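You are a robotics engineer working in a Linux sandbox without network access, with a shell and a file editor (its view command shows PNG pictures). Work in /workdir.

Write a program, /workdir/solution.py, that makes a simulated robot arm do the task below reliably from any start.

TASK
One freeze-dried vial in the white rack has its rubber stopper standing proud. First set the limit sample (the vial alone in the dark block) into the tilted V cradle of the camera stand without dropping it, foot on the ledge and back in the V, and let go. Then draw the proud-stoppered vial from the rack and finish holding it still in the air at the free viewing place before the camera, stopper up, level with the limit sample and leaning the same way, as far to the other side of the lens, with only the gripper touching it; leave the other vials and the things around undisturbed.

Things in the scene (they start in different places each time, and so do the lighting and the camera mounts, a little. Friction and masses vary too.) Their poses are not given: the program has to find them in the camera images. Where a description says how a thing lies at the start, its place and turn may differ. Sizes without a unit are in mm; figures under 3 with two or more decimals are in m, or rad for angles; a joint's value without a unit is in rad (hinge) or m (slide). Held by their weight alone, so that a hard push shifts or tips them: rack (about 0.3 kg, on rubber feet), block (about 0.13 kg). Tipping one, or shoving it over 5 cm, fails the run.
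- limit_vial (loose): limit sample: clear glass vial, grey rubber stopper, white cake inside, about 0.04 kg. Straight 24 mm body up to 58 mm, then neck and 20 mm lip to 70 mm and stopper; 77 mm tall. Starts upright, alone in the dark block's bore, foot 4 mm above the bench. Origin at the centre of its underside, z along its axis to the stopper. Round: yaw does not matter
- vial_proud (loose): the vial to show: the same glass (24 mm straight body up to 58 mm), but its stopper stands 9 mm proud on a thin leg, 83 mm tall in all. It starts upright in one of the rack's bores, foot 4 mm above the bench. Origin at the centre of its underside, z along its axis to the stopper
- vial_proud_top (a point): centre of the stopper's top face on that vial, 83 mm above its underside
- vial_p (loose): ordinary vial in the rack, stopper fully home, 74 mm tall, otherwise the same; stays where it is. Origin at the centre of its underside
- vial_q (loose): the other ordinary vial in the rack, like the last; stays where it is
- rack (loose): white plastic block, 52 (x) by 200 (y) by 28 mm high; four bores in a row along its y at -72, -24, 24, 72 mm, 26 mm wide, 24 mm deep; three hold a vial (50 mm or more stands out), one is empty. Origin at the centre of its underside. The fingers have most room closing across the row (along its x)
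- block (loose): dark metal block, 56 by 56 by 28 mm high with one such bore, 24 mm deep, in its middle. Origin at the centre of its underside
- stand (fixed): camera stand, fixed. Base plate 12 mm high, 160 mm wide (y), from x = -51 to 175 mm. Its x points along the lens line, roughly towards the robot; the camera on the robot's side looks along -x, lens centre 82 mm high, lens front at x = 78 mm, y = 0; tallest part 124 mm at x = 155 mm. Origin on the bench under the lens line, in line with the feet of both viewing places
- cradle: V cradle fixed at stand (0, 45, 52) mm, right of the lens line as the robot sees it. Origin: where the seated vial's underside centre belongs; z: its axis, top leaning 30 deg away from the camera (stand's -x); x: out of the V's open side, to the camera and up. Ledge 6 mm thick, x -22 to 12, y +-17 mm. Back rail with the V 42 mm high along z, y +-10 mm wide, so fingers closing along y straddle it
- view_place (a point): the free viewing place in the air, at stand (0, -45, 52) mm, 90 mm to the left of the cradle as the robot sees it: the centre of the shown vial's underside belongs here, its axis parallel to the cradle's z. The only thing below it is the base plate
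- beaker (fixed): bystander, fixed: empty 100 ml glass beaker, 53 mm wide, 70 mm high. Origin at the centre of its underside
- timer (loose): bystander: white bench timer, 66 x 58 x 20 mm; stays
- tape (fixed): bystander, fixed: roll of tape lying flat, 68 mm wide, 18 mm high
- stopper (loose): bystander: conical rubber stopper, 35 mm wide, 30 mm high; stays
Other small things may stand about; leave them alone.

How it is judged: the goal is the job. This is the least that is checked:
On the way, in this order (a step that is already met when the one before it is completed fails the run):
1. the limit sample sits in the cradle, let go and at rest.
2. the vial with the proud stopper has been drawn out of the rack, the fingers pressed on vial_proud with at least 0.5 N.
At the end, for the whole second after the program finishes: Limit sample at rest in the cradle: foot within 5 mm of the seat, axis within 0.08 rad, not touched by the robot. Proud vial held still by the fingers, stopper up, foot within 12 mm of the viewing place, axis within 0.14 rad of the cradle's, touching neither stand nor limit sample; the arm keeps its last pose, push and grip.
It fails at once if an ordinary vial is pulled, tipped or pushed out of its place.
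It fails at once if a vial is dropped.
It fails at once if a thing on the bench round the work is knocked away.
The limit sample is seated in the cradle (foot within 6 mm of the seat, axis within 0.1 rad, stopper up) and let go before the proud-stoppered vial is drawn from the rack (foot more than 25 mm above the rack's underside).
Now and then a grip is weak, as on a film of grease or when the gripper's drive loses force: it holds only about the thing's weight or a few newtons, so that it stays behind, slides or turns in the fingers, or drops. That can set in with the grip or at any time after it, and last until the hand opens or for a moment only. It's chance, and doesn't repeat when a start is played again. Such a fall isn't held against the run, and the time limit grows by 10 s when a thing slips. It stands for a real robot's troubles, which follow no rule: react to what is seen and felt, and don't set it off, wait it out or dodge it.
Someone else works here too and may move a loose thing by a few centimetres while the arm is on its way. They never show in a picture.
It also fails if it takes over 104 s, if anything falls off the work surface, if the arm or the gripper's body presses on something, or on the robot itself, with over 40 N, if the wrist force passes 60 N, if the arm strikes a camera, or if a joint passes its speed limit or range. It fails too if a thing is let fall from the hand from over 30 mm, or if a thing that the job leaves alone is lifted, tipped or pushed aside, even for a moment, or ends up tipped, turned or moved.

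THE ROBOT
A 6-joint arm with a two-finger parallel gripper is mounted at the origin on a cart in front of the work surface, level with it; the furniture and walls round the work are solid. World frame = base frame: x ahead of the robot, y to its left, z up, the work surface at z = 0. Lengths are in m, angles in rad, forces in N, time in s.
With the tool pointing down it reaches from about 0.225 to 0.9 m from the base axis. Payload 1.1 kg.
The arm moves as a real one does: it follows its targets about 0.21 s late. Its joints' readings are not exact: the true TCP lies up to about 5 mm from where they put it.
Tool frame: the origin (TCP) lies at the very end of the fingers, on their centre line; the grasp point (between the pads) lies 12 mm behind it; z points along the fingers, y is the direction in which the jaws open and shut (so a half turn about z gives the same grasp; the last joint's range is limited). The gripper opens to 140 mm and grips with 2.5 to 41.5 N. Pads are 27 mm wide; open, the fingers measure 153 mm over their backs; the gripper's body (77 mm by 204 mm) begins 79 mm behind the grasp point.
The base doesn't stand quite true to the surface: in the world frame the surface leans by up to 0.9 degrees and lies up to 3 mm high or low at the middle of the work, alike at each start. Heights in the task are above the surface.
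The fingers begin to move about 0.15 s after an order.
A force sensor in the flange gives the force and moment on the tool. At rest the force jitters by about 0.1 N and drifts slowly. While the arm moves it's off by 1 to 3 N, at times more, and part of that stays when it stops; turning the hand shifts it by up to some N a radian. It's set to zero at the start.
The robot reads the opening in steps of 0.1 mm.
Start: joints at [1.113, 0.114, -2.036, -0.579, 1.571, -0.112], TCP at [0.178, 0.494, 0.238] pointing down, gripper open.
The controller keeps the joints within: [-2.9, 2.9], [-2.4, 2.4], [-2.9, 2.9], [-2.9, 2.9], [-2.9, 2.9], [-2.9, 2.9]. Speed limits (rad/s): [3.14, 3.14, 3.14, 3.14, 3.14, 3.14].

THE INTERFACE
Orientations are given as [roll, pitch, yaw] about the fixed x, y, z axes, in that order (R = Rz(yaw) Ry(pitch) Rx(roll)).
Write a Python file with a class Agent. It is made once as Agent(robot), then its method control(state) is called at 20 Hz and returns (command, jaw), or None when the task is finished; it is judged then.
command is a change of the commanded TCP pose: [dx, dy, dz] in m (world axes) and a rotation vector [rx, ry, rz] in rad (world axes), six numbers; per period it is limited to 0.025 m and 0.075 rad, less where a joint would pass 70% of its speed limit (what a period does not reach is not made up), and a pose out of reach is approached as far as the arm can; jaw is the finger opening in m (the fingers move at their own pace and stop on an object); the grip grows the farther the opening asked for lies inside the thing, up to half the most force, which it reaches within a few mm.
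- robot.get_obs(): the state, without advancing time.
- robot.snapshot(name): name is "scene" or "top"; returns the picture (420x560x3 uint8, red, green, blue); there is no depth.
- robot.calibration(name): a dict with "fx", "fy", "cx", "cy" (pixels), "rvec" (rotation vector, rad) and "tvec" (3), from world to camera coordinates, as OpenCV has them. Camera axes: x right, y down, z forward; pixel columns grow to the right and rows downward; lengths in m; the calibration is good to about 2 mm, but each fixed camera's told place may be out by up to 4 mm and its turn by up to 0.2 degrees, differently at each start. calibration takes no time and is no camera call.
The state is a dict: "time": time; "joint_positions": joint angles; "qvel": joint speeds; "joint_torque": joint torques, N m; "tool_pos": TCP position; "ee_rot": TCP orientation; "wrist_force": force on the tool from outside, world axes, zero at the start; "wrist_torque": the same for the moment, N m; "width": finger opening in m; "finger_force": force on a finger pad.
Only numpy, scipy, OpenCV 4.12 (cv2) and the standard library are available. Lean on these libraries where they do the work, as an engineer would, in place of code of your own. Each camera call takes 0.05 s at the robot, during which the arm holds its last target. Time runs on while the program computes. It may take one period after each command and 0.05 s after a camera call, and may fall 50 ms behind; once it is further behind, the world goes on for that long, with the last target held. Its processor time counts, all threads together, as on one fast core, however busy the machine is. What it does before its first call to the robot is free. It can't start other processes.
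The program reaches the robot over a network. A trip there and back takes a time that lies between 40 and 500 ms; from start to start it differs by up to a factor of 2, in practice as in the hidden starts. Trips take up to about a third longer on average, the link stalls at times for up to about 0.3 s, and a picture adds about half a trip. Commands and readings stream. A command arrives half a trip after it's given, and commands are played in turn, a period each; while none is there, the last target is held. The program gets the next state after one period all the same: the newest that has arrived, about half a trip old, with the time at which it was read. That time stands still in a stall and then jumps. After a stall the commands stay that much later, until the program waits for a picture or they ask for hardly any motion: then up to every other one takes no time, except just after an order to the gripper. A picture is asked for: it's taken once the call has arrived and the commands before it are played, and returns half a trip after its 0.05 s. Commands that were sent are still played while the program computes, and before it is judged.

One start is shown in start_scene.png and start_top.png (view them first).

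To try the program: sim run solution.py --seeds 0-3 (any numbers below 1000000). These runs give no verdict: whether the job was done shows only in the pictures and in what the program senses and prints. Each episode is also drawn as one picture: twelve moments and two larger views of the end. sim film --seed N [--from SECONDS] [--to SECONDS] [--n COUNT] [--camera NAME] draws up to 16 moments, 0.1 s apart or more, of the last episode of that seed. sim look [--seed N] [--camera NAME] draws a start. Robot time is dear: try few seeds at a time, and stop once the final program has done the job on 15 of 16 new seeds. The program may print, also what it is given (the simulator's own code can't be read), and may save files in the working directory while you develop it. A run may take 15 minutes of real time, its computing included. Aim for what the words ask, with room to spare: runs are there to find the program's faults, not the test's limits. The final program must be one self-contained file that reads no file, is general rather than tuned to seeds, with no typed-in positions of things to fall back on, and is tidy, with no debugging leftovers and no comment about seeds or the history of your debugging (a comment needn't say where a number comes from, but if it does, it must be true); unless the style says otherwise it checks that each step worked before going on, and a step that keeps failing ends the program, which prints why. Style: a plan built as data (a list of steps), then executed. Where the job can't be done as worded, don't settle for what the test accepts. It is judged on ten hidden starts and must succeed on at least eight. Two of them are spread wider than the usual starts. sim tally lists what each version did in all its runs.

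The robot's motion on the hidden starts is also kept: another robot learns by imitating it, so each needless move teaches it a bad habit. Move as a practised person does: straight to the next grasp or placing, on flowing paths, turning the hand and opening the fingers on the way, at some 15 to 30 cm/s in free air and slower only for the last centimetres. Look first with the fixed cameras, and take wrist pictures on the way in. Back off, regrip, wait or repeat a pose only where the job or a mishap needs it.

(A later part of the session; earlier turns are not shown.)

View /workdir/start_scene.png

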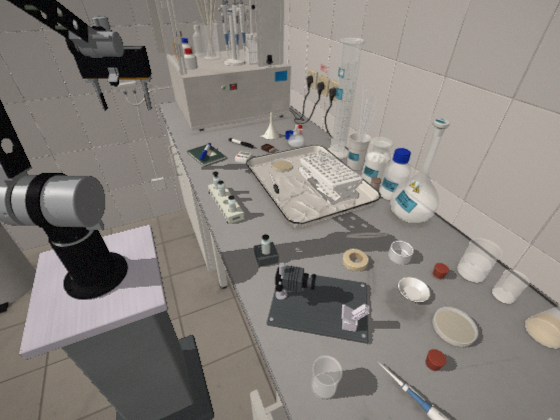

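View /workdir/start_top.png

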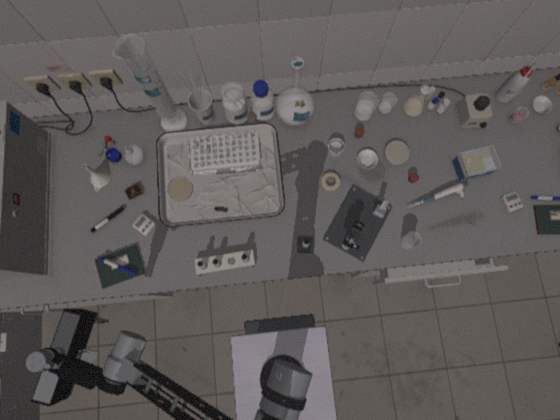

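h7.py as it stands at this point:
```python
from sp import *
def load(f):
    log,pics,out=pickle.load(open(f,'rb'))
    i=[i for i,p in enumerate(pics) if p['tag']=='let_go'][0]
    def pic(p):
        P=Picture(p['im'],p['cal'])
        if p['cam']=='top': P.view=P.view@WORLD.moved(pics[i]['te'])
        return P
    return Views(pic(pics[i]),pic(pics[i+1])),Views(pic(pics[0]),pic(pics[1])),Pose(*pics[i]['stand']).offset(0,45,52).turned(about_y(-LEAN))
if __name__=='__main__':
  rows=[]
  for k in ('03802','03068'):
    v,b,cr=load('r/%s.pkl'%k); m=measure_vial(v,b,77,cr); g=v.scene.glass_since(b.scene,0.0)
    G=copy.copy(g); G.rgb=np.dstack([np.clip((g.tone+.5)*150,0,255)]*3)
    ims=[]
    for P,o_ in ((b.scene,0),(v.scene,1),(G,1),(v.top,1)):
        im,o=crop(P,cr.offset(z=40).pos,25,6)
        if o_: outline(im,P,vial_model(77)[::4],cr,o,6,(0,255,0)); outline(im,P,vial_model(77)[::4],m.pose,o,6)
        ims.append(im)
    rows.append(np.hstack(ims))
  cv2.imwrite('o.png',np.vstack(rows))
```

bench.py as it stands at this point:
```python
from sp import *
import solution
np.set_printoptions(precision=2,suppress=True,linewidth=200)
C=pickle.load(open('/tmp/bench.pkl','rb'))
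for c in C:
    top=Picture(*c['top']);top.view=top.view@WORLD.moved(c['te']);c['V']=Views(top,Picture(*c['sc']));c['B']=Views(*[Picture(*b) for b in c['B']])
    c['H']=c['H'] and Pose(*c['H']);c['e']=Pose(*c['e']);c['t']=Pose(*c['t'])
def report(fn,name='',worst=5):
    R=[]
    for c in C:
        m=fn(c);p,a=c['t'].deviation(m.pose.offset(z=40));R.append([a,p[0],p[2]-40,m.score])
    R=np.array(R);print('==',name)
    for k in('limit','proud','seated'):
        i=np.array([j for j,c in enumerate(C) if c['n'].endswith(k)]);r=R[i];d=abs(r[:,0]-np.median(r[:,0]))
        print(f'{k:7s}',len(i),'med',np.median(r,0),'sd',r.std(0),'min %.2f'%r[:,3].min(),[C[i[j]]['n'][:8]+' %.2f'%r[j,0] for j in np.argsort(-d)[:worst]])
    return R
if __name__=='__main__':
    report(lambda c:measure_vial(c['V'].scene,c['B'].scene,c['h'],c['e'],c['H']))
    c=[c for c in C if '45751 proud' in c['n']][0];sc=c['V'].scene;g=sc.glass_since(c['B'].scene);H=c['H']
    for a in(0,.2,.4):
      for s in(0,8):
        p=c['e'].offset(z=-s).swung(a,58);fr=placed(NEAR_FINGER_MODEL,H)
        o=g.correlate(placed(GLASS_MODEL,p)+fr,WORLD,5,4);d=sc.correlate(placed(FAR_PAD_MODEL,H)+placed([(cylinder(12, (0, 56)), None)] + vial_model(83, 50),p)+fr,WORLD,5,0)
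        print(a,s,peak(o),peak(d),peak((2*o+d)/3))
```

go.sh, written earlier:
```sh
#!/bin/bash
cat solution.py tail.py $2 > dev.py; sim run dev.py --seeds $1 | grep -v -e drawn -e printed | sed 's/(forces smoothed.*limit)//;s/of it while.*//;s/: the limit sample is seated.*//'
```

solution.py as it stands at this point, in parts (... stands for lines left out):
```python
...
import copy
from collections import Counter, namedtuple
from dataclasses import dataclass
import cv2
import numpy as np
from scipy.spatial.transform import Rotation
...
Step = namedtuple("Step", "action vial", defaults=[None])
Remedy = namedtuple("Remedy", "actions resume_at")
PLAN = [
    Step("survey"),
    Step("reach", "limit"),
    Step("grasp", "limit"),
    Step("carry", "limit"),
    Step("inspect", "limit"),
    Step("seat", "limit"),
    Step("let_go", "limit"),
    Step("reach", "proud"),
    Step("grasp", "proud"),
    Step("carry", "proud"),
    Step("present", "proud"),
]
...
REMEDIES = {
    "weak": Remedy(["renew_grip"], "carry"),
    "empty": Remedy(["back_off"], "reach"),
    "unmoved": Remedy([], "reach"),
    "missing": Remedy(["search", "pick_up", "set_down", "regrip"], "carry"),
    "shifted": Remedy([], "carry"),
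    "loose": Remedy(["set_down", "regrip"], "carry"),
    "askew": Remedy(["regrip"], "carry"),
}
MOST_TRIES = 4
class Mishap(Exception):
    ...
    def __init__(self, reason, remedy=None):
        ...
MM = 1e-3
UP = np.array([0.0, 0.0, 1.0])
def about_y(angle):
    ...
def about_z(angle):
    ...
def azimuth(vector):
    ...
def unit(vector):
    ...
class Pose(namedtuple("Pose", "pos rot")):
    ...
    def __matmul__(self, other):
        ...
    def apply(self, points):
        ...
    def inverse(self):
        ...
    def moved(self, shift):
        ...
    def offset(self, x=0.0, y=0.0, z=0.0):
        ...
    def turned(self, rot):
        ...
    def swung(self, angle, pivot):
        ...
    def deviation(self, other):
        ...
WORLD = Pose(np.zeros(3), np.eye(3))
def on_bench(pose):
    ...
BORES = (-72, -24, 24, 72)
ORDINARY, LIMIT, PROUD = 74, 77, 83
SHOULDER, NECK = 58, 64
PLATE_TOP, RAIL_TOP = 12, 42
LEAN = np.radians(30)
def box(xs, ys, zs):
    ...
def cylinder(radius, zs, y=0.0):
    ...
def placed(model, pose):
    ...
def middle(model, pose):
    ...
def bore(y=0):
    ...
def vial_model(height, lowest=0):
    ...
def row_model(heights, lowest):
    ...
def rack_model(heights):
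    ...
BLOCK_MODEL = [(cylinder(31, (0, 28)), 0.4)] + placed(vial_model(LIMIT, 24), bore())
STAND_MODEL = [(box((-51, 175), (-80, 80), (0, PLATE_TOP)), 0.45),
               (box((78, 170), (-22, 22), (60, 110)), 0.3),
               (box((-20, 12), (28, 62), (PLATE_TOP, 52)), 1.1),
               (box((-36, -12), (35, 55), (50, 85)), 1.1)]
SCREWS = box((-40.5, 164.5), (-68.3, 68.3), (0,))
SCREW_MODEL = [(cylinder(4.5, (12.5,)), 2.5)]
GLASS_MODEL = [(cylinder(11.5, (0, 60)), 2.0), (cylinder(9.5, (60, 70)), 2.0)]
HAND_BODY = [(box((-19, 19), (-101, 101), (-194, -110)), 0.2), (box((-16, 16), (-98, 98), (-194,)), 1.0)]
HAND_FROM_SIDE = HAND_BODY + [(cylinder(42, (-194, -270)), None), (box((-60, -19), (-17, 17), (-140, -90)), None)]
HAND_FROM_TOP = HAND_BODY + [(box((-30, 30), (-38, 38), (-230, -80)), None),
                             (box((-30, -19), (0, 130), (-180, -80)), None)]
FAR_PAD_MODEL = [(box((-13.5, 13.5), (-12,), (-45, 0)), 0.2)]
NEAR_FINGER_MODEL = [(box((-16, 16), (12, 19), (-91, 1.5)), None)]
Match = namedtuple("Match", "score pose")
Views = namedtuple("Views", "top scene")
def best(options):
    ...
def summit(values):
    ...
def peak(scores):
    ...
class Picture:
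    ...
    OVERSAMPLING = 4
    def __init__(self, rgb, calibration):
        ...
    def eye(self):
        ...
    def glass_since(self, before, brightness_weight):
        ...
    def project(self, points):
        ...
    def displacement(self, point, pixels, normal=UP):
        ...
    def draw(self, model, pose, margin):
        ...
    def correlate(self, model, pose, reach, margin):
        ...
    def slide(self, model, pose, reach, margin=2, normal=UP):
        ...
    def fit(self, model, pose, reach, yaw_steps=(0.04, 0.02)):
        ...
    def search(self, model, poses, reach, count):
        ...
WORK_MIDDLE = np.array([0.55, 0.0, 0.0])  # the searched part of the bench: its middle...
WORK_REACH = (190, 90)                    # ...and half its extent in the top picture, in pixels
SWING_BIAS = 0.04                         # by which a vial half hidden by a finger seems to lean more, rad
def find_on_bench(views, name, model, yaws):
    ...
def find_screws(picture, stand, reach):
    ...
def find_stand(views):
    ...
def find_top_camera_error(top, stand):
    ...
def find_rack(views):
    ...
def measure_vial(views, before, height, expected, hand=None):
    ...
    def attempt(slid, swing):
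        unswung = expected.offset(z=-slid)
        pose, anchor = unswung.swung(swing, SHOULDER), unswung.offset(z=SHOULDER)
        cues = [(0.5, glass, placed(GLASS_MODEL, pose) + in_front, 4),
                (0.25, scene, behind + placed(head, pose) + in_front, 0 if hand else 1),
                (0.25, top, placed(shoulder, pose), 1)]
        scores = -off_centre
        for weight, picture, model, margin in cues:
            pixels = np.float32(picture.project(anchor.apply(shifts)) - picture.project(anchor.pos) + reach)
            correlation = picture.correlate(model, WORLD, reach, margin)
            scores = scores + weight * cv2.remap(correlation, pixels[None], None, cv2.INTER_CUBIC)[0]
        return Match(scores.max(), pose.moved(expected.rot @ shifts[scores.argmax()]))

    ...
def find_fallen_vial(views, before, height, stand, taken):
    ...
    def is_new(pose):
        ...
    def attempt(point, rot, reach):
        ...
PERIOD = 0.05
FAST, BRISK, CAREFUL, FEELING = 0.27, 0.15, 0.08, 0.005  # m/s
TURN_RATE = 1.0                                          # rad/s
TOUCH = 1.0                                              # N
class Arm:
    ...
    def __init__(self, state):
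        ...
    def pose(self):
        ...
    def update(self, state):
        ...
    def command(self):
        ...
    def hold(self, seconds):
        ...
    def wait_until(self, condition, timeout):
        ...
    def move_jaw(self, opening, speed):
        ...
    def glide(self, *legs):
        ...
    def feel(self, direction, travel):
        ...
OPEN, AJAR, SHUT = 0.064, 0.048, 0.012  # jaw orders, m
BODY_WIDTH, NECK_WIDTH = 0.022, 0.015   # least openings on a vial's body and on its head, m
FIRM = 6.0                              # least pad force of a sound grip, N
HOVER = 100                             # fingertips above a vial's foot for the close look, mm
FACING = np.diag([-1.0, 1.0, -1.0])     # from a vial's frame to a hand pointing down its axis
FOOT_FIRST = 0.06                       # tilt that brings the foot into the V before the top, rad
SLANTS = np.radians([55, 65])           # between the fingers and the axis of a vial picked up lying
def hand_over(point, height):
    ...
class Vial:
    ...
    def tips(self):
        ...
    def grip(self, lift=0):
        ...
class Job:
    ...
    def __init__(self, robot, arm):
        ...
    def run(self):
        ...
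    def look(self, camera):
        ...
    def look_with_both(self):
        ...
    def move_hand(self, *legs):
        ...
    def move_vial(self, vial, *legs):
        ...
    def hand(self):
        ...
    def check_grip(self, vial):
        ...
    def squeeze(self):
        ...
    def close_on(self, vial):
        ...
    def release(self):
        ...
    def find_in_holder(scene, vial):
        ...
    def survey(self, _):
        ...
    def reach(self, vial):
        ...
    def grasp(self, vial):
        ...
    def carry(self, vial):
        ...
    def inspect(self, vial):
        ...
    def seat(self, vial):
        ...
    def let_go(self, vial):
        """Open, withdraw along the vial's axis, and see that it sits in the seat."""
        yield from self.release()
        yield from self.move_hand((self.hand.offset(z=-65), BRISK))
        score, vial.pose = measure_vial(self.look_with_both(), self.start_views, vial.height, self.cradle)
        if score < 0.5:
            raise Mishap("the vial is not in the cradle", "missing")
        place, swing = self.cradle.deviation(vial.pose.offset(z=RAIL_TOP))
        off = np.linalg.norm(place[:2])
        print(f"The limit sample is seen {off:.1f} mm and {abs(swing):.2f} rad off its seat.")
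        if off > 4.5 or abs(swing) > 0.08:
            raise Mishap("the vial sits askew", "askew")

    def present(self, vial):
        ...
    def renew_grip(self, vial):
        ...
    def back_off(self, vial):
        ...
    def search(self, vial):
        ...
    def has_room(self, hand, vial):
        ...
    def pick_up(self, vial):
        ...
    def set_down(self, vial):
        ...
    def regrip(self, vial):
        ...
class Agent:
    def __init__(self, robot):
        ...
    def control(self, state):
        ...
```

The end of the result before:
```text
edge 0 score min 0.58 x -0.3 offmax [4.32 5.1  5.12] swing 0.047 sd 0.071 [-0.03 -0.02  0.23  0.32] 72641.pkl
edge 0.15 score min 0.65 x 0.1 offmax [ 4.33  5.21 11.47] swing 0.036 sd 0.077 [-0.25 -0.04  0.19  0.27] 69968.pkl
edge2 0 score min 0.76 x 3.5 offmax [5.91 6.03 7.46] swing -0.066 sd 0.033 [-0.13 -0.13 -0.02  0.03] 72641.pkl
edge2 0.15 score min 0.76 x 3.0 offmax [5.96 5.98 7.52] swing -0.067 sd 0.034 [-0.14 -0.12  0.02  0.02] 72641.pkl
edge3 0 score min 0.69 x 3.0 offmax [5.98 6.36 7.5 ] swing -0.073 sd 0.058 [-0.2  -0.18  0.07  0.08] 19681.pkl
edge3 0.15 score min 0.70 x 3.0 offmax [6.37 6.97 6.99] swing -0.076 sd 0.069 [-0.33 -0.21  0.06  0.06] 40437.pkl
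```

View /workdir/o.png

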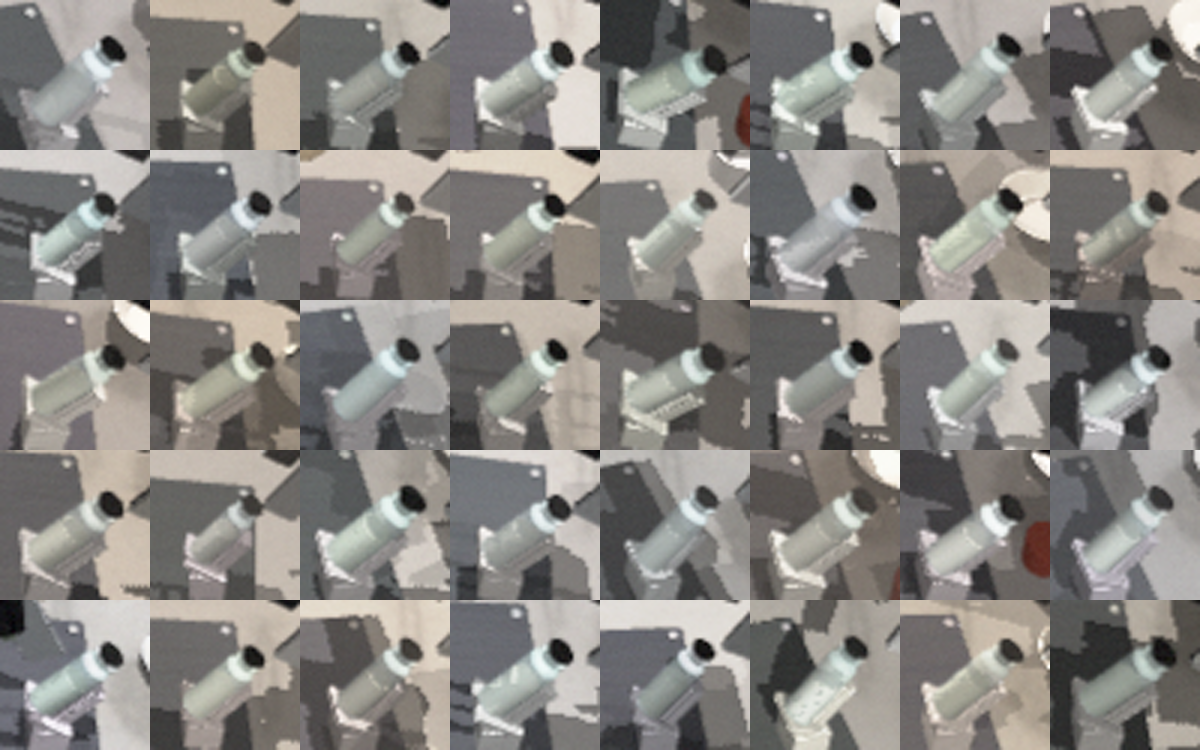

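```bash
cd /workdir && cat > h11.py <<'E'
from h7 import *
np.set_printoptions(precision=2,suppress=True,linewidth=200)
D=pickle.load(open('seated.pk','rb'))
R=[]
for k,v,b,cr in D:
    m=measure_vial(v,b,77,cr); pl,s=cr.deviation(m.pose.offset(z=75))
    head=[(cylinder(12, (0, 56)), None)] + vial_model(77, 50)
    a=v.scene.slide(head,cr,6,margin=1,normal=cr.rot[:,1]); t=v.top.slide(vial_model(77,50),cr,5,margin=1,normal=cr.rot[:,2])
    R.append(np.r_[pl-[0,0,75],s,a.score,cr.deviation(a.pose)[0][[0,2]],t.score,cr.deviation(t.pose)[0][:2]])
R=np.array(R)
print('x y z swing | score x z | score x y')
for f in (np.mean,np.std,np.min,np.max): print(f(R,axis=0))
print(R[[k=='03802.pkl' for k,*_ in D]])
print(np.sort(R[:,0]),np.sort(R[:,5]),sep='\n')
E
python3 h11.py
cat > b4.py <<'E'
from bench import *
def grey(P):
    Q=copy.copy(P); Q.rgb=np.dstack([P.rgb[...,1]]*3); Q.log_rgb=np.log(Q.rgb+10); return Q
report(lambda c:measure_vial(c['V'],c['B'],c['h'],c['e'],c['H']),'colour')
report(lambda c:measure_vial(Views(c['V'].top,grey(c['V'].scene)),Views(c['B'].top,grey(c['B'].scene)),c['h'],c['e'],c['H']),'grey')
E
ls /tmp/bench.pkl && python3 b4.py
```

```text
x y z swing | score x z | score x y
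[ 0.41  0.38  0.48 -0.01  0.94 -0.01  0.28  0.89 -0.98  0.31]
[1.13 1.45 1.02 0.03 0.02 0.89 1.2  0.04 1.26 1.28]
[-2.28 -2.   -1.   -0.17  0.88 -3.27 -3.61  0.75 -3.2  -3.1 ]
[2.31 5.   2.   0.02 0.97 1.46 2.25 0.94 1.96 3.85]
[[ 0.07  1.    0.75 -0.17  0.94 -0.53 -0.41  0.9  -0.91  0.84]]
[-2.28 -2.26 -2.19 -1.1  -0.9  -0.8  -0.69 -0.49 -0.4  -0.29 -0.24 -0.22 -0.22 -0.16 -0.13 -0.05  0.04  0.07  0.09  0.09  0.13  0.17  0.7   0.8   0.8   0.84  0.87  0.88  0.88  0.93  0.97  0.97  0.98
  1.07  1.12  1.17  1.17  1.84  1.89  1.92  1.97  2.01  2.1   2.1   2.31]
[-3.27 -2.03 -1.53 -1.09 -1.01 -0.99 -0.89 -0.78 -0.63 -0.53 -0.52 -0.49 -0.44 -0.36 -0.26 -0.03  0.    0.02  0.04  0.05  0.06  0.09  0.14  0.17  0.18  0.19  0.22  0.29  0.31  0.37  0.42  0.43  0.44
  0.53  0.58  0.58  0.65  0.76  0.82  0.86  0.91  1.07  1.23  1.43  1.46]
/tmp/bench.pkl
== colour
limit   46 med [-0.01 -0.66 -0.95  0.91] sd [0.02 1.35 1.14 0.03] min 0.79 ['r/19681  0.07', 'r/30243  -0.06', 'r2/51326 0.03', 'r1/21807 -0.05', 'r/45751  -0.05']
proud   37 med [ 0.   -0.07 -0.97  0.88] sd [0.02 2.58 1.61 0.03] min 0.80 ['r/45751  -0.05', 'r1/14687 0.05', 'r1/35422 0.05', 'r4/04755 -0.04', 'r/74628  -0.03']
seated  44 med [-0.01  1.09  1.    0.87] sd [0.02 1.17 0.91 0.05] min 0.74 ['r/09673  -0.11', 'r1/21807 -0.07', 'r4/27792 -0.05', 'r3/80390 0.03', 'r5/60760 -0.04']
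== grey
limit   46 med [-0.03 -0.52 -0.87  0.82] sd [0.05 1.56 1.41 0.06] min 0.63 ['r2/27588 -0.31', 'r/19681  0.04', 'r2/51326 0.03', 'r2/57457 0.02', 'r2/53541 0.01']
proud   37 med [ 0.05 -1.78 -1.06  0.59] sd [0.33 7.38 3.66 0.09] min 0.44 ['r4/72245 -0.56', 'r3/72245 -0.56', 'r1/58652 -0.56', 'r4/85141 -0.56', 'r3/85141 -0.51']
seated  44 med [ 0.13 -4.04  1.98  0.47] sd [ 0.33 11.01  2.    0.03] min 0.42 ['r3/27792 -0.60', 'r3/40437 -0.60', 'r4/04755 -0.54', 'r4/72245 -0.51', 'r1/88404 -0.48']
```

```bash
cd /workdir && cat > b5.py <<'E'
from bench import *
import h7,sys
D=pickle.load(open('seated.pk','rb'))
def desat(P,f):
    Q=copy.copy(P); g=P.rgb[...,1:2]; Q.rgb=g+f*(P.rgb-g)+np.float32(np.random.default_rng(int(P.rgb.sum())).normal(0,1.0*np.sqrt(1-f*f),P.rgb.shape)*[1,0,1]); Q.rgb=np.maximum(Q.rgb,0); Q.log_rgb=np.log(Q.rgb+10); return Q
src=open('solution.py').read()
def variant(k):
    s=src.replace("        scores = -off_centre\n","        scores = -off_centre - %g * (shifts[:, 0] / MM + (RAIL_TOP + slid - SHOULDER) * np.sin(swing)) ** 2\n"%k)
    g={'__name__':'solution'}; exec(s,g); return g['measure_vial']
k=float(sys.argv[1]); mv=variant(k)
for f in (1,0.3,0):
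    report(lambda c:mv(Views(c['V'].top,desat(c['V'].scene,f)),Views(c['B'].top,desat(c['B'].scene,f)),c['h'],c['e'],c['H']),'k %g sat %g'%(k,f),3)
report(lambda c:mv(c['V'],c['B'],c['h'],c['e'].swung(0.3 if c['H'] else 0.12,46),c['H']),'k %g swung'%k,3)
report(lambda c:mv(c['V'],c['B'],c['h'],c['e'].offset(x=-7),c['H']),'k %g shifted'%k,3)
_,v,b,cr=[d for d in D if d[0]=='03802.pkl'][0]; m=mv(v,b,77,cr); print('seed82',m.score,cr.deviation(m.pose.offset(z=42)))
E
for k in 0 0.0007 0.0015 0.003; do python3 b5.py $k > b5_$k.txt & done; wait; cat b5_0.txt b5_0.0007.txt b5_0.0015.txt b5_0.003.txt
```

```text
== k 0.0015 sat 1
limit   46 med [-0.01 -0.08  0.04  0.9 ] sd [0.02 1.04 1.12 0.04] min 0.77 ['r/19681  0.06', 'r2/51326 0.04', 'r/30243  -0.06']
proud   37 med [ 0.   -0.06 -0.94  0.87] sd [0.02 1.82 1.58 0.03] min 0.79 ['r/45751  -0.05', 'r1/14687 0.05', 'r1/35422 0.05']
seated  44 med [-0.01  0.73  0.06  0.87] sd [0.02 0.67 0.86 0.05] min 0.73 ['r/09673  -0.11', 'r3/80390 0.03', 'r5/60760 -0.04']
== k 0.0015 sat 0.3
limit   46 med [-0.02 -0.11  0.04  0.87] sd [0.03 0.94 1.16 0.05] min 0.68 ['r2/27588 -0.11', 'r/19681  0.07', 'r2/51326 0.05']
proud   37 med [ 0.    0.06 -0.99  0.79] sd [0.03 1.92 1.64 0.05] min 0.61 ['r3/85141 -0.05', 'r3/40437 0.05', 'r/45751  -0.04']
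seated  44 med [-0.01  0.62  0.1   0.82] sd [0.03 0.79 1.01 0.06] min 0.67 ['r/09673  -0.13', 'r4/80390 0.08', 'r3/80390 0.06']
== k 0.0015 sat 0
limit   46 med [-0.03  0.02  0.03  0.8 ] sd [0.05 1.25 1.31 0.08] min 0.51 ['r2/27588 -0.31', 'r/19681  0.07', 'r2/51326 0.05']
proud   37 med [ 0.01  0.25 -2.02  0.52] sd [0.24 3.73 2.07 0.1 ] min 0.39 ['r/45751  -0.56', 'r/30243  -0.56', 'r4/27792 -0.53']
seated  44 med [ 0.03 -0.47  1.    0.46] sd [0.11 1.94 1.57 0.03] min 0.38 ['r/09673  -0.23', 'r1/94003 0.25', 'r5/15196 0.22']
== k 0.0015 swung
limit   46 med [ 0.    0.13 -0.    0.9 ] sd [0.02 1.09 1.14 0.04] min 0.75 ['r/19681  0.08', 'r1/21807 -0.05', 'r2/51326 0.04']
proud   37 med [ 0.02  0.3  -0.88  0.88] sd [0.02 1.96 1.91 0.03] min 0.82 ['r1/14687 0.06', 'r3/66276 -0.02', 'r1/35422 0.05']
seated  44 med [-0.01  0.49  0.1   0.87] sd [0.02 0.66 0.88 0.05] min 0.73 ['r/09673  -0.11', 'r5/60760 -0.05', 'r3/80390 0.03']
== k 0.0015 shifted
limit   46 med [-0.05 -2.96 -1.51  0.81] sd [0.04 0.89 2.19 0.04] min 0.71 ['r/19681  0.05', 'r2/27588 -0.12', 'r3/72245 -0.12']
proud   37 med [-0.04 -2.7  -1.81  0.76] sd [0.04 1.96 1.87 0.08] min 0.61 ['r1/14687 0.05', 'r4/80390 -0.11', 'r3/66276 -0.11']
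seated  44 med [ 0.01 -3.21 -2.    0.82] sd [0.03 0.86 1.05 0.05] min 0.67 ['r/09673  -0.10', 'r3/80390 0.11', 'r4/80390 0.10']
seed82 0.6452449615022153 (array([ 1.31, -0.  , 41.05]), np.float64(-0.08206521591145549))
bash:  5158 Killed                     python3 b5.py $k > b5_$k.txt
```

```bash
cd /workdir && cat > b6.py <<'E'
from bench import *
import bench
C[:]=[c for c in C]
def desat(P,f):
    Q=copy.copy(P); g=P.rgb[...,1:2]; Q.rgb=g+f*(P.rgb-g)+np.float32(np.random.default_rng(int(P.rgb.sum())).normal(0,1.0*np.sqrt(1-f*f),P.rgb.shape)*[1,0,1]); Q.rgb=np.maximum(Q.rgb,0); Q.log_rgb=np.log(Q.rgb+10); return Q
src=open('solution.py').read()
def variant(k):
    s=src.replace("        scores = -off_centre\n","        scores = -off_centre - %g * swing ** 2\n"%k)
    g={'__name__':'solution'}; exec(s,g); return g['measure_vial']
for k in (0,0.3,0.5):
  mv=variant(k)
  for f in (0.15,0):
    R=report(lambda c:mv(Views(c['V'].top,desat(c['V'].scene,f)),Views(c['B'].top,desat(c['B'].scene,f)),c['h'],c['e'],c['H']),'k %g sat %g'%(k,f),3)
    h=np.array([c['H'] is not None for c in C]); bad=h&(abs(R[:,0])>0.12); print('  bad held',bad.sum(),np.sort(R[bad,3]))
  if k:
    for a in (0.45,-0.45): report(lambda c:mv(c['V'],c['B'],c['h'],c['e'].swung(a if c['H'] else a/4,46),c['H']),'k %g swung %g'%(k,a),3)
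E
python3 b6.py
```

```text
== k 0 sat 0.15
limit   46 med [-0.03 -0.72 -0.87  0.84] sd [0.05 1.62 1.39 0.05] min 0.65 ['r2/27588 -0.31', 'r/19681  0.08', 'r2/51326 0.04']
proud   37 med [ 0.01 -1.26 -1.79  0.71] sd [0.1  3.04 1.95 0.08] min 0.52 ['r/45751  -0.50', 'r3/27792 -0.25', 'r3/40437 0.18']
seated  44 med [-0.    0.61  1.    0.74] sd [0.06 1.86 1.   0.06] min 0.58 ['r3/80390 0.21', 'r4/80390 0.16', 'r/09673  -0.15']
  bad held 4 [0.52 0.55 0.66 0.73]
== k 0 sat 0
limit   46 med [-0.03 -0.79 -0.87  0.8 ] sd [0.06 1.72 1.33 0.07] min 0.53 ['r2/27588 -0.31', 'r/19681  0.08', 'r2/51326 0.05']
proud   37 med [ 0.02 -0.12 -1.99  0.54] sd [0.28 5.73 2.82 0.1 ] min 0.41 ['r/54931  0.63', 'r3/72245 -0.56', 'r/30243  -0.56']
seated  44 med [ 0.17 -5.01  1.91  0.48] sd [0.29 9.4  1.72 0.03] min 0.43 ['r/30243  -0.48', 'r3/85141 -0.47', 'r/96540  -0.46']
  bad held 18 [0.41 0.42 0.43 0.47 0.48 0.48 0.49 0.5  0.51 0.52 0.53 0.53 0.54 0.56 0.56 0.57 0.57 0.59]
== k 0.3 sat 0.15
limit   46 med [-0.02 -0.73 -0.89  0.84] sd [0.03 1.41 1.34 0.06] min 0.60 ['r2/27588 -0.12', 'r/19681  0.07', 'r2/51326 0.07']
proud   37 med [ 0.01 -1.27 -1.95  0.71] sd [0.04 2.69 1.97 0.08] min 0.50 ['r3/40437 0.14', 'r3/27792 -0.08', 'r3/85141 -0.08']
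seated  44 med [-0.    0.6   1.    0.74] sd [0.05 1.73 0.99 0.06] min 0.58 ['r3/80390 0.19', 'r/09673  -0.14', 'r4/80390 0.13']
  bad held 1 [0.55]
== k 0.3 sat 0
limit   46 med [-0.03 -0.65 -0.91  0.8 ] sd [0.05 1.64 1.35 0.09] min 0.48 ['r2/27588 -0.31', 'r2/51326 0.08', 'r/19681  0.07']
proud   37 med [ 0.04 -1.54 -2.02  0.51] sd [0.16 5.19 3.31 0.11] min 0.38 ['r3/72245 -0.38', 'r3/27792 -0.36', 'r1/58652 -0.36']
seated  44 med [ 0.05 -1.35  1.07  0.47] sd [0.15 5.39 1.4  0.03] min 0.41 ['r/30243  -0.31', 'r5/15196 0.40', 'r/58566  0.32']
  bad held 14 [0.38 0.39 0.42 0.46 0.47 0.47 0.47 0.48 0.49 0.49 0.5  0.53 0.55 0.57]
== k 0.3 swung 0.45
limit   46 med [0.03 0.03 0.29 0.82] sd [0.04 1.51 1.97 0.03] min 0.70 ['r2/04955 0.14', 'r2/27588 0.14', 'r2/51326 0.14']
proud   37 med [ 0.05  0.52 -0.8   0.83] sd [0.02 2.99 2.28 0.03] min 0.75 ['r1/14687 0.09', 'r1/21807 0.08', 'r1/88404 0.07']
seated  44 med [-0.    0.65  0.92  0.87] sd [0.02 0.97 0.81 0.05] min 0.73 ['r/09673  -0.10', 'r1/21807 -0.05', 'r5/60760 -0.04']
== k 0.3 swung -0.45
limit   46 med [-0.05 -0.95 -1.02  0.84] sd [0.17 3.06 2.06 0.1 ] min 0.48 ['r2/57457 -1.18', 'r2/53541 -0.21', 'r2/57457 -0.21']
proud   37 med [-0.04 -1.45 -1.16  0.79] sd [0.03 2.61 2.08 0.04] min 0.70 ['r1/14687 0.03', 'r1/35422 0.02', 'r1/94003 0.01']
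seated  44 med [-0.02  1.07  0.26  0.87] sd [0.02 1.11 0.89 0.05] min 0.74 ['r/09673  -0.11', 'r1/21807 -0.10', 'r4/27792 -0.06']
== k 0.5 sat 0.15
limit   46 med [-0.02 -0.65 -0.89  0.84] sd [0.03 1.34 1.3  0.07] min 0.58 ['r2/51326 0.08', 'r/19681  0.07', 'r2/51326 0.05']
proud   37 med [ 0.01 -1.28 -1.96  0.71] sd [0.04 2.65 1.9  0.08] min 0.51 ['r3/40437 0.13', 'r3/85141 -0.07', 'r3/27792 -0.07']
seated  44 med [-0.    0.63  1.    0.74] sd [0.05 1.61 0.99 0.06] min 0.58 ['r3/80390 0.17', 'r/09673  -0.13', 'r4/80390 0.12']
  bad held 1 [0.55]
== k 0.5 sat 0
limit   46 med [-0.02 -0.71 -0.92  0.8 ] sd [0.07 1.63 1.7  0.09] min 0.42 ['r2/27588 0.42', 'r2/51326 0.09', 'r/19681  0.07']
proud   37 med [ 0.04 -0.54 -2.02  0.51] sd [0.13 4.96 3.2  0.11] min 0.36 ['r3/72245 -0.34', 'r3/27792 -0.30', 'r4/85141 -0.28']
seated  44 med [ 0.03 -0.46  1.05  0.47] sd [0.13 4.98 1.27 0.03] min 0.40 ['r5/15196 0.36', 'r/30243  -0.29', 'r/58566  0.28']
  bad held 11 [0.36 0.38 0.38 0.42 0.44 0.45 0.46 0.47 0.5  0.52 0.56]
== k 0.5 swung 0.45
limit   46 med [0.05 0.02 0.5  0.79] sd [0.04 1.45 1.95 0.04] min 0.63 ['r2/51326 0.15', 'r2/04955 0.14', 'r2/27588 0.14']
proud   37 med [ 0.07  0.24 -0.34  0.79] sd [0.01 3.   2.36 0.03] min 0.71 ['r1/14687 0.10', 'r1/21807 0.10', 'r5/60760 0.04']
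seated  44 med [0.   0.89 0.92 0.87] sd [0.02 0.99 0.8  0.05] min 0.73 ['r/09673  -0.09', 'r5/60760 -0.03', 'r3/80390 0.04']
== k 0.5 swung -0.45
limit   46 med [-0.07 -0.67 -0.97  0.81] sd [0.19 3.67 1.94 0.11] min 0.43 ['r2/57457 -1.09', 'r2/53541 -0.88', 'r2/53541 -0.21']
proud   37 med [-0.06 -1.14 -1.38  0.77] sd [0.03 2.58 2.   0.04] min 0.68 ['r1/14687 0.01', 'r1/35422 0.00', 'r3/80390 -0.12']
seated  44 med [-0.02  1.33  0.27  0.87] sd [0.02 1.12 0.89 0.05] min 0.74 ['r/09673  -0.11', 'r1/21807 -0.10', 'r4/27792 -0.07']
```

```bash
cd /workdir && cp solution.py sol_v29.py && python3 - <<'E'
s=open('solution.py').read()
def rep(a,b):
    global s
    assert s.count(a)==1,a
    s=s.replace(a,b)
rep("        scores = -off_centre\n","        scores = -off_centre - 0.3 * swing ** 2  # a large swing needs clear evidence\n")
rep('''        place, swing = self.cradle.deviation(vial.pose.offset(z=RAIL_TOP))
        off = np.linalg.norm(place[:2])
        print(f"The limit sample is seen {off:.1f} mm and {abs(swing):.2f} rad off its seat.")
        if off > 4.5 or abs(swing) > 0.08:
''','''        stopper, swing = self.cradle.deviation(vial.pose.offset(z=vial.height))
        off = np.linalg.norm(stopper[:2])
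        # The glass can be faint. A real tilt, about the rail's top, also shows in the dark stopper's place.
        tilt = min(abs(swing), abs(stopper[0]) / (vial.height - RAIL_TOP))
        print(f"The limit sample's stopper is seen {off:.1f} mm off the cradle's axis.")
        if off > 5 or tilt > 0.07:
''')
open('solution.py','w').write(s)
E
cat > h12.py <<'E'
from h7 import *
np.set_printoptions(precision=2,suppress=True,linewidth=200)
D=pickle.load(open('seated.pk','rb'))
for name,f in (('as is',lambda c:c),('foot out 0.12',lambda c:c.swung(0.12,42)),('6 mm aside',lambda c:c.offset(y=6.5))):
  R=[]
  for k,v,b,cr in D:
    c=f(cr); m=measure_vial(v,b,77,c); s,w=c.deviation(m.pose.offset(z=77)); R.append((np.linalg.norm(s[:2]),min(abs(w),abs(s[0])/35)))
  R=np.array(R); print(name,'flagged',((R[:,0]>5)|(R[:,1]>.07)).sum(),'of',len(R),np.sort(R[:,0])[-4:],np.sort(R[:,1])[-4:],D[R[:,0].argmax()][0])
  if name=='as is':
    k,v,b,cr=D[R[:,0].argmax()]; m=measure_vial(v,b,77,cr); ims=[]
    for P in v:
        im,o=crop(P,cr.offset(z=40).pos,25,8); outline(im,P,vial_model(77)[::4],cr,o,8,(0,255,0)); outline(im,P,vial_model(77)[::4],m.pose,o,8); ims.append(im)
    cv2.imwrite('o.png',np.hstack(ims))
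E
python3 h12.py; ls r*/72641.pkl
```

View /workdir/o.png

```text
as is flagged 1 of 45 [2.97 3.03 4.11 5.43] [0.02 0.02 0.02 0.03] 72641.pkl
foot out 0.12 flagged 40 of 45 [5.42 5.5  5.96 7.79] [0.12 0.13 0.13 0.16] 69968.pkl
6 mm aside flagged 42 of 45 [8.03 8.07 8.09 8.28] [0.02 0.02 0.03 0.04] 96540.pkl
r5/72641.pkl
```

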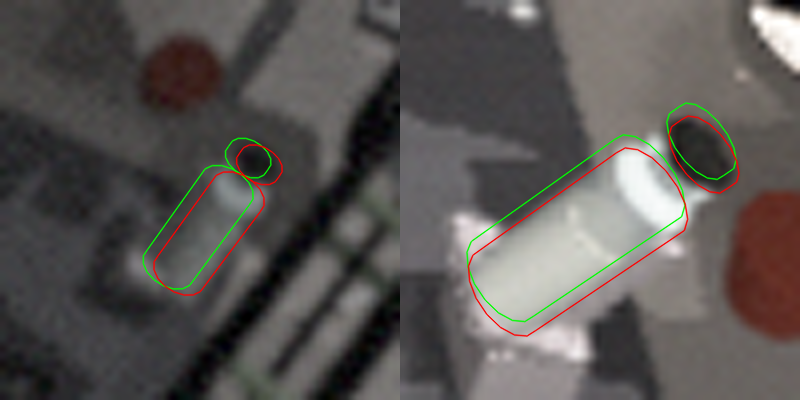

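```bash
cd /workdir && cat > h13.py <<'E'
from h7 import *
np.set_printoptions(precision=2,suppress=True,linewidth=200)
D=pickle.load(open('seated.pk','rb'));R=[]
for k,v,b,cr in D:
    b.top.view=raw=Pose(*b.top.view)
    S=find_stand(Views(b.top,b.scene)); c=S.offset(0,45,52).turned(about_y(-LEAN))
    te=find_top_camera_error(b.top,S); v.top.view=b.top.view@WORLD.moved(te)
    m=measure_vial(v,b,77,c); s,w=c.deviation(m.pose.offset(z=77)); R.append((np.linalg.norm(s[:2]),min(abs(w),abs(s[0])/35)))
    if k=='72641.pkl': print(k,cr.deviation(c),R[-1],[round(float(m.score),2) for m in find_screws(b.scene,S,2)])
R=np.array(R); print(np.sort(R[:,0])[-5:],np.sort(R[:,1])[-4:])
E
python3 h13.py; ./go.sh 82
```

```text
72641.pkl (array([-0.05,  0.05, -0.03]), np.float64(5.2445250072803234e-08)) (np.float64(5.941797392001335), np.float64(0.011059876480999367)) [0.97, 0.95, 0.71, 0.96]
[2.77 2.82 3.09 4.1  5.94] [0.02 0.02 0.02 0.03]
seed 82: ran (29.82 s, 1.58 s 
  peaks : {'wrist_N': 6.11, 'joint_speed': 0.26}
     held 0.89 0.94 [-0.8  0.   0.1] -0.01 vs goal [ 0.7 -5.   0.2] F21
     feel True 6.1
     feel True 5.2
     SEATED 0.67 [ 9.2 -0.   1.5] -0.13
    The limit sample's stopper is seen 0.4 mm off the cradle's axis.
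     held 0.82 0.94 [-0.5  0.  -2. ] -0.00 vs goal [-0.6 -2.1 -0.9] F21
    The proud-stoppered vial is seen 2.4 mm off the viewing place.
    Done
    key 03802
1 run
```

```bash
cd /workdir && cat > h14.py <<'E'
from h7 import *
np.set_printoptions(precision=1,suppress=True,linewidth=200)
log,pics,out=pickle.load(open('r5/72641.pkl','rb')); print(*out,sep='\n'); print([p['tag'] for p in pics])
v,b,cr=load('r5/72641.pkl'); S=Pose(*pics[-1]['stand']); print('te',pics[-1]['te']*1e3)
rows=[]
for p in [pics[0],pics[1]]+pics[-2:]+[p for p in pics if p['tag']=='let_go'][:2]:
    P=Picture(p['im'],p['cal'])
    if p['cam']=='top': P.view=P.view@WORLD.moved(pics[-1]['te'])
    im,o=crop(P,cr.offset(z=30).pos,25,7); outline(im,P,[(box((-22,12),(-17,17),(0,)),1),(box((-20,-6),(-10,10),(42,)),1),vial_model(77)[4]],cr,o,7,(0,255,0)); rows.append(im)
cv2.imwrite('o.png',np.vstack([np.hstack(rows[0::2]),np.hstack(rows[1::2])]))
E
python3 h14.py
```

View /workdir/o.png

```text
INJECT limit 24 2 0.0245
 held 0.92 0.94 [-11.8   0.  -19.7] 0.10 vs goal [-10.1 -10.9 -19.7]
11.6 s, inspect limit: the vial is loose in the fingers
 feel False 13.0
 held 0.85 0.93 [ 0.   0.  -6.4] 0.04 vs goal [ 0.5 -1.  -5.8]
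 feel True 12.5
 feel True 10.6
 SEATED 0.88 [-2.8  3.3  0.6] 0.05
INJECT proud 26 3 0.0242
 held 0.94 0.93 [-3.8 -0.  -3.7] 0.01 vs goal [-3.2  0.7 -3.2]
Done: the limit sample is seated and the proud-stoppered vial is shown.
['survey', 'survey', 'reach', 'inspect', 'inspect', 'inspect', 'inspect', 'let_go', 'let_go', 'reach', 'inspect', 'inspect']
te [ 3.5 -4.6 -0. ]
```

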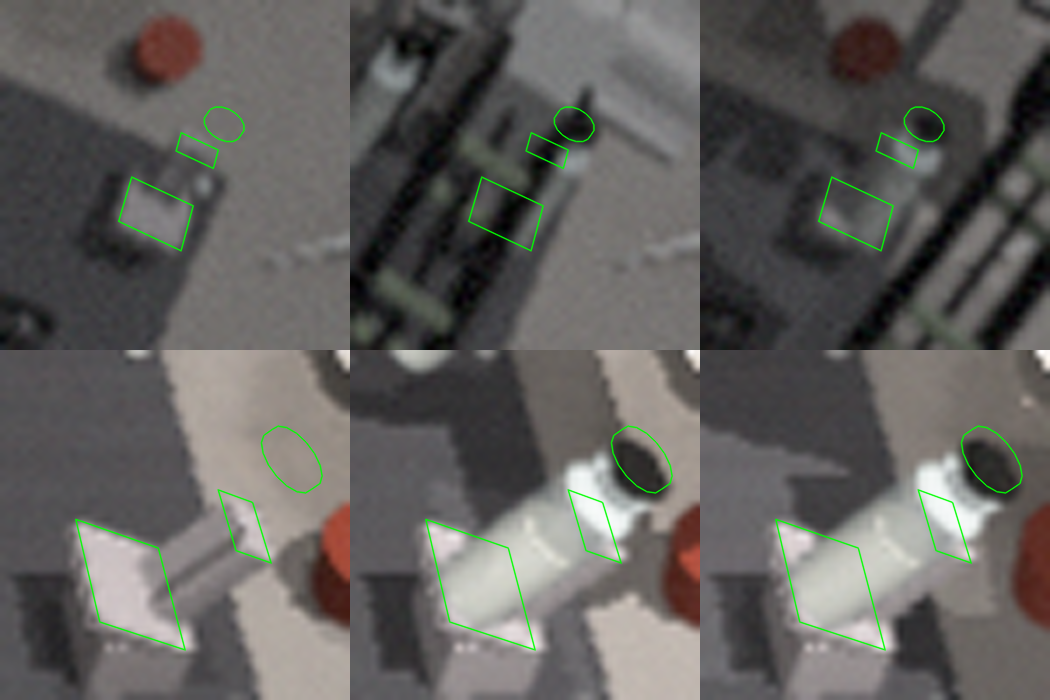

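```bash
cd /workdir && sed -i 's/if off > 5 or tilt > 0.07:/if off > 6.5 or tilt > 0.07:/' solution.py && awk 'length>120' solution.py; sim run solution.py --seeds 88-95 | grep -v -e printed -e drawn | sed 's/(forces smoothed.*limit)//'
```

```text
seed 88: ran (31.73 s, 1.61 s of it while the program computed)
  peaks : {'wrist_N': 6.36, 'joint_speed': 0.27}
    The limit sample's stopper is seen 0.4 mm off the cradle's axis.
    The proud-stoppered vial is seen 3.0 mm off the viewing place.
    Done: the limit sample is seated and the proud-stoppered vial is shown.
seed 89: ran (29.59 s, 1.58 s of it while the program computed)
  peaks : {'wrist_N': 6.44, 'joint_speed': 0.25}
    The limit sample's stopper is seen 0.0 mm off the cradle's axis.
    The proud-stoppered vial is seen 3.8 mm off the viewing place.
    Done: the limit sample is seated and the proud-stoppered vial is shown.
seed 90: ran (31.81 s, 1.54 s of it while the program computed)
  peaks : {'wrist_N': 6.92, 'joint_speed': 0.28}
    The limit sample's stopper is seen 2.2 mm off the cradle's axis.
    The proud-stoppered vial is seen 1.6 mm off the viewing place.
    Done: the limit sample is seated and the proud-stoppered vial is shown.
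seed 91: ran (30.36 s, 1.58 s of it while the program computed)
  peaks : {'wrist_N': 5.58, 'joint_speed': 0.3}
    The limit sample's stopper is seen 2.1 mm off the cradle's axis.
    The proud-stoppered vial is seen 1.2 mm off the viewing place.
    Done: the limit sample is seated and the proud-stoppered vial is shown.
seed 92: ran (28.77 s, 1.47 s of it while the program computed)
  peaks : {'wrist_N': 6.14, 'joint_speed': 0.31}
    The limit sample's stopper is seen 1.1 mm off the cradle's axis.
    The proud-stoppered vial is seen 2.7 mm off the viewing place.
    Done: the limit sample is seated and the proud-stoppered vial is shown.
seed 93: ran (29.18 s, 1.62 s of it while the program computed)
  peaks : {'wrist_N': 5.76, 'joint_speed': 0.3}
    The limit sample's stopper is seen 1.5 mm off the cradle's axis.
    The proud-stoppered vial is seen 1.0 mm off the viewing place.
    Done: the limit sample is seated and the proud-stoppered vial is shown.
seed 94: ran (29.87 s, 1.57 s of it while the program computed)
  peaks : {'wrist_N': 7.23, 'joint_speed': 0.27}
    The limit sample's stopper is seen 1.8 mm off the cradle's axis.
    The proud-stoppered vial is seen 1.9 mm off the viewing place.
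    Done: the limit sample is seated and the proud-stoppered vial is shown.
seed 95: ran (30.45 s, 1.59 s of it while the program computed)
  peaks : {'wrist_N': 5.94, 'joint_speed': 0.26}
    The limit sample's stopper is seen 1.2 mm off the cradle's axis.
    The proud-stoppered vial is seen 0.4 mm off the viewing place.
    Done: the limit sample is seated and the proud-stoppered vial is shown.
8 run
```

```bash
cd /workdir && sim run solution.py --seeds 96-103 | grep -v -e printed | sed 's/(forces smoothed.*limit)//'; sim tally | tail -4
```

```text
seed 96: ran (30.95 s, 1.58 s of it while the program computed)
  peaks : {'wrist_N': 7.58, 'joint_speed': 0.23}
    The limit sample's stopper is seen 2.8 mm off the cradle's axis.
    The proud-stoppered vial is seen 3.0 mm off the viewing place.
    Done: the limit sample is seated and the proud-stoppered vial is shown.
seed 97: ran (30.72 s, 1.64 s of it while the program computed)
  peaks : {'wrist_N': 6.51, 'joint_speed': 0.32}
    The limit sample's stopper is seen 1.0 mm off the cradle's axis.
    The proud-stoppered vial is seen 0.7 mm off the viewing place.
    Done: the limit sample is seated and the proud-stoppered vial is shown.
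seed 98: ran (30.97 s, 1.56 s of it while the program computed)
  peaks : {'wrist_N': 6.24, 'joint_speed': 0.29}
    The limit sample's stopper is seen 0.1 mm off the cradle's axis.
    The proud-stoppered vial is seen 2.3 mm off the viewing place.
    Done: the limit sample is seated and the proud-stoppered vial is shown.
seed 99: ran (34.63 s, 1.6 s of it while the program computed)
  peaks : {'wrist_N': 8.52, 'joint_speed': 0.31}
    6.7 s, carry limit: the grip has gone weak
    8.1 s, carry limit: the grip has gone weak
    9.6 s, carry limit: the grip has gone weak
    The limit sample's stopper is seen 0.9 mm off the cradle's axis.
    The proud-stoppered vial is seen 3.6 mm off the viewing place.
    Done: the limit sample is seated and the proud-stoppered vial is shown.
seed 100: ran (28.73 s, 1.58 s of it while the program computed)
  peaks : {'wrist_N': 6.69, 'joint_speed': 0.3}
    The limit sample's stopper is seen 1.3 mm off the cradle's axis.
    The proud-stoppered vial is seen 3.5 mm off the viewing place.
    Done: the limit sample is seated and the proud-stoppered vial is shown.
seed 101: ran (31.72 s, 1.61 s of it while the program computed)
  peaks : {'wrist_N': 6.67, 'joint_speed': 0.27}
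    The limit sample's stopper is seen 3.1 mm off the cradle's axis.
    23.9 s, carry proud: the grip has gone weak
    The proud-stoppered vial is seen 2.0 mm off the viewing place.
    Done: the limit sample is seated and the proud-stoppered vial is shown.
seed 102: ran (28.59 s, 1.58 s of it while the program computed)
  peaks : {'wrist_N': 5.53, 'joint_speed': 0.27}
    The limit sample's stopper is seen 1.3 mm off the cradle's axis.
    The proud-stoppered vial is seen 1.8 mm off the viewing place.
    Done: the limit sample is seated and the proud-stoppered vial is shown.
seed 103: ran (30.45 s, 1.57 s of it while the program computed)
  peaks : {'wrist_N': 6.14, 'joint_speed': 0.28}
    The limit sample's stopper is seen 2.4 mm off the cradle's axis.
    The proud-stoppered vial is seen 3.4 mm off the viewing place.
    Done: the limit sample is seated and the proud-stoppered vial is shown.
seed 96 drawn, picture: /workdir/pics/film_152_96.png
seed 97 drawn, picture: /workdir/pics/film_152_97.png
seed 98 drawn, picture: /workdir/pics/film_152_98.png
seed 99 drawn, picture: /workdir/pics/film_152_99.png
seed 100 drawn, picture: /workdir/pics/film_152_100.png
seed 101 drawn, picture: /workdir/pics/film_152_101.png
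seed 102 drawn, picture: /workdir/pics/film_152_102.png
seed 103 drawn, picture: /workdir/pics/film_152_103.png
8 run
version 29, solution.py: 16 runs, on seeds 72-87; peak wrist force 14 N, highest fall 0 mm, largest shift of a thing to be left alone 1 mm
version 30, dev.py: 1 runs, on seeds 82; peak wrist force 6 N, highest fall 0 mm, largest shift of a thing to be left alone 0 mm
version 31, dev.py: 1 runs, on seeds 82; peak wrist force 6 N, highest fall 0 mm, largest shift of a thing to be left alone 0 mm
version 32, solution.py as it stands: 16 runs, on seeds 88-103; peak wrist force 8 N, highest fall 0 mm, largest shift of a thing to be left alone 2 mm
```

View /workdir/pics/film_152_99.png

```bash
cd /workdir && grep -n -e '^import' -e '^from' -e 'print(' solution.py; wc -l solution.py; sim tally | head -3
```

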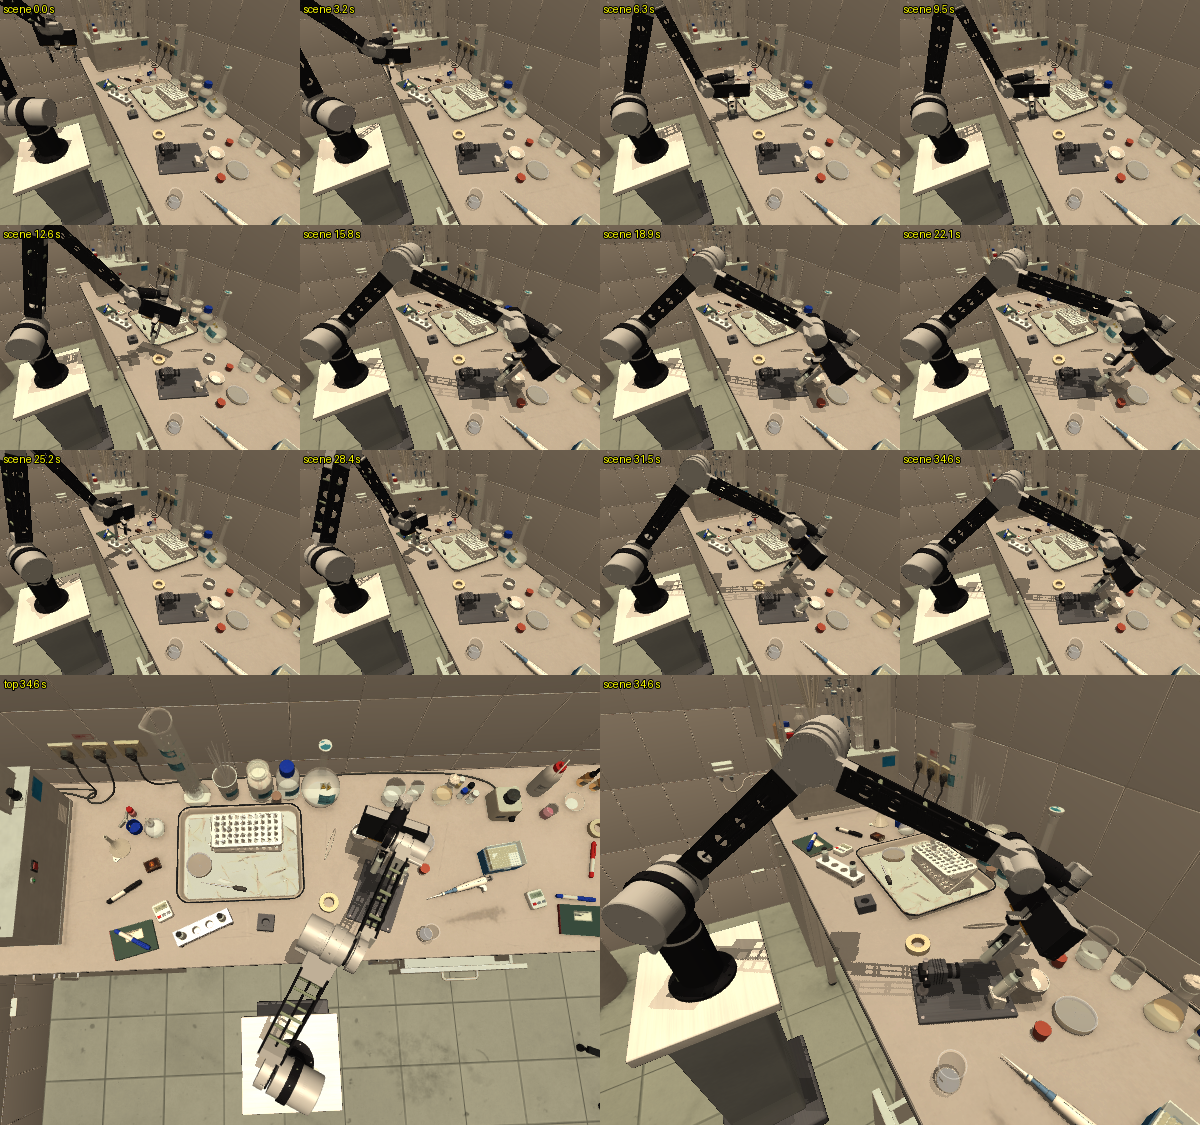

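```text
8:import copy
9:from collections import Counter, namedtuple
10:from dataclasses import dataclass
12:import cv2
13:import numpy as np
14:from scipy.spatial.transform import Rotation
605:                print(f"{self.arm.state['time']:.1f} s, {step.action} {step.vial or ''}: {mishap}")
607:                    print(f"Giving up: {step.action} has failed {MOST_TRIES} times.")
615:        print("Done: the limit sample is seated and the proud-stoppered vial is shown.")
794:        print(f"The limit sample's stopper is seen {off:.1f} mm off the cradle's axis.")
804:            print(f"The proud-stoppered vial is seen {off:.1f} mm off the viewing place.")
908 solution.py
versions 1-20: 99 runs
version 21, dev.py: 2 runs, on seeds 56-57; peak wrist force 8 N, highest fall 2 mm, largest shift of a thing to be left alone 1 mm
version 22, dev.py: 1 runs, on seeds 58; peak wrist force 1 N, highest fall 43 mm, largest shift of a thing to be left alone 0 mm
```

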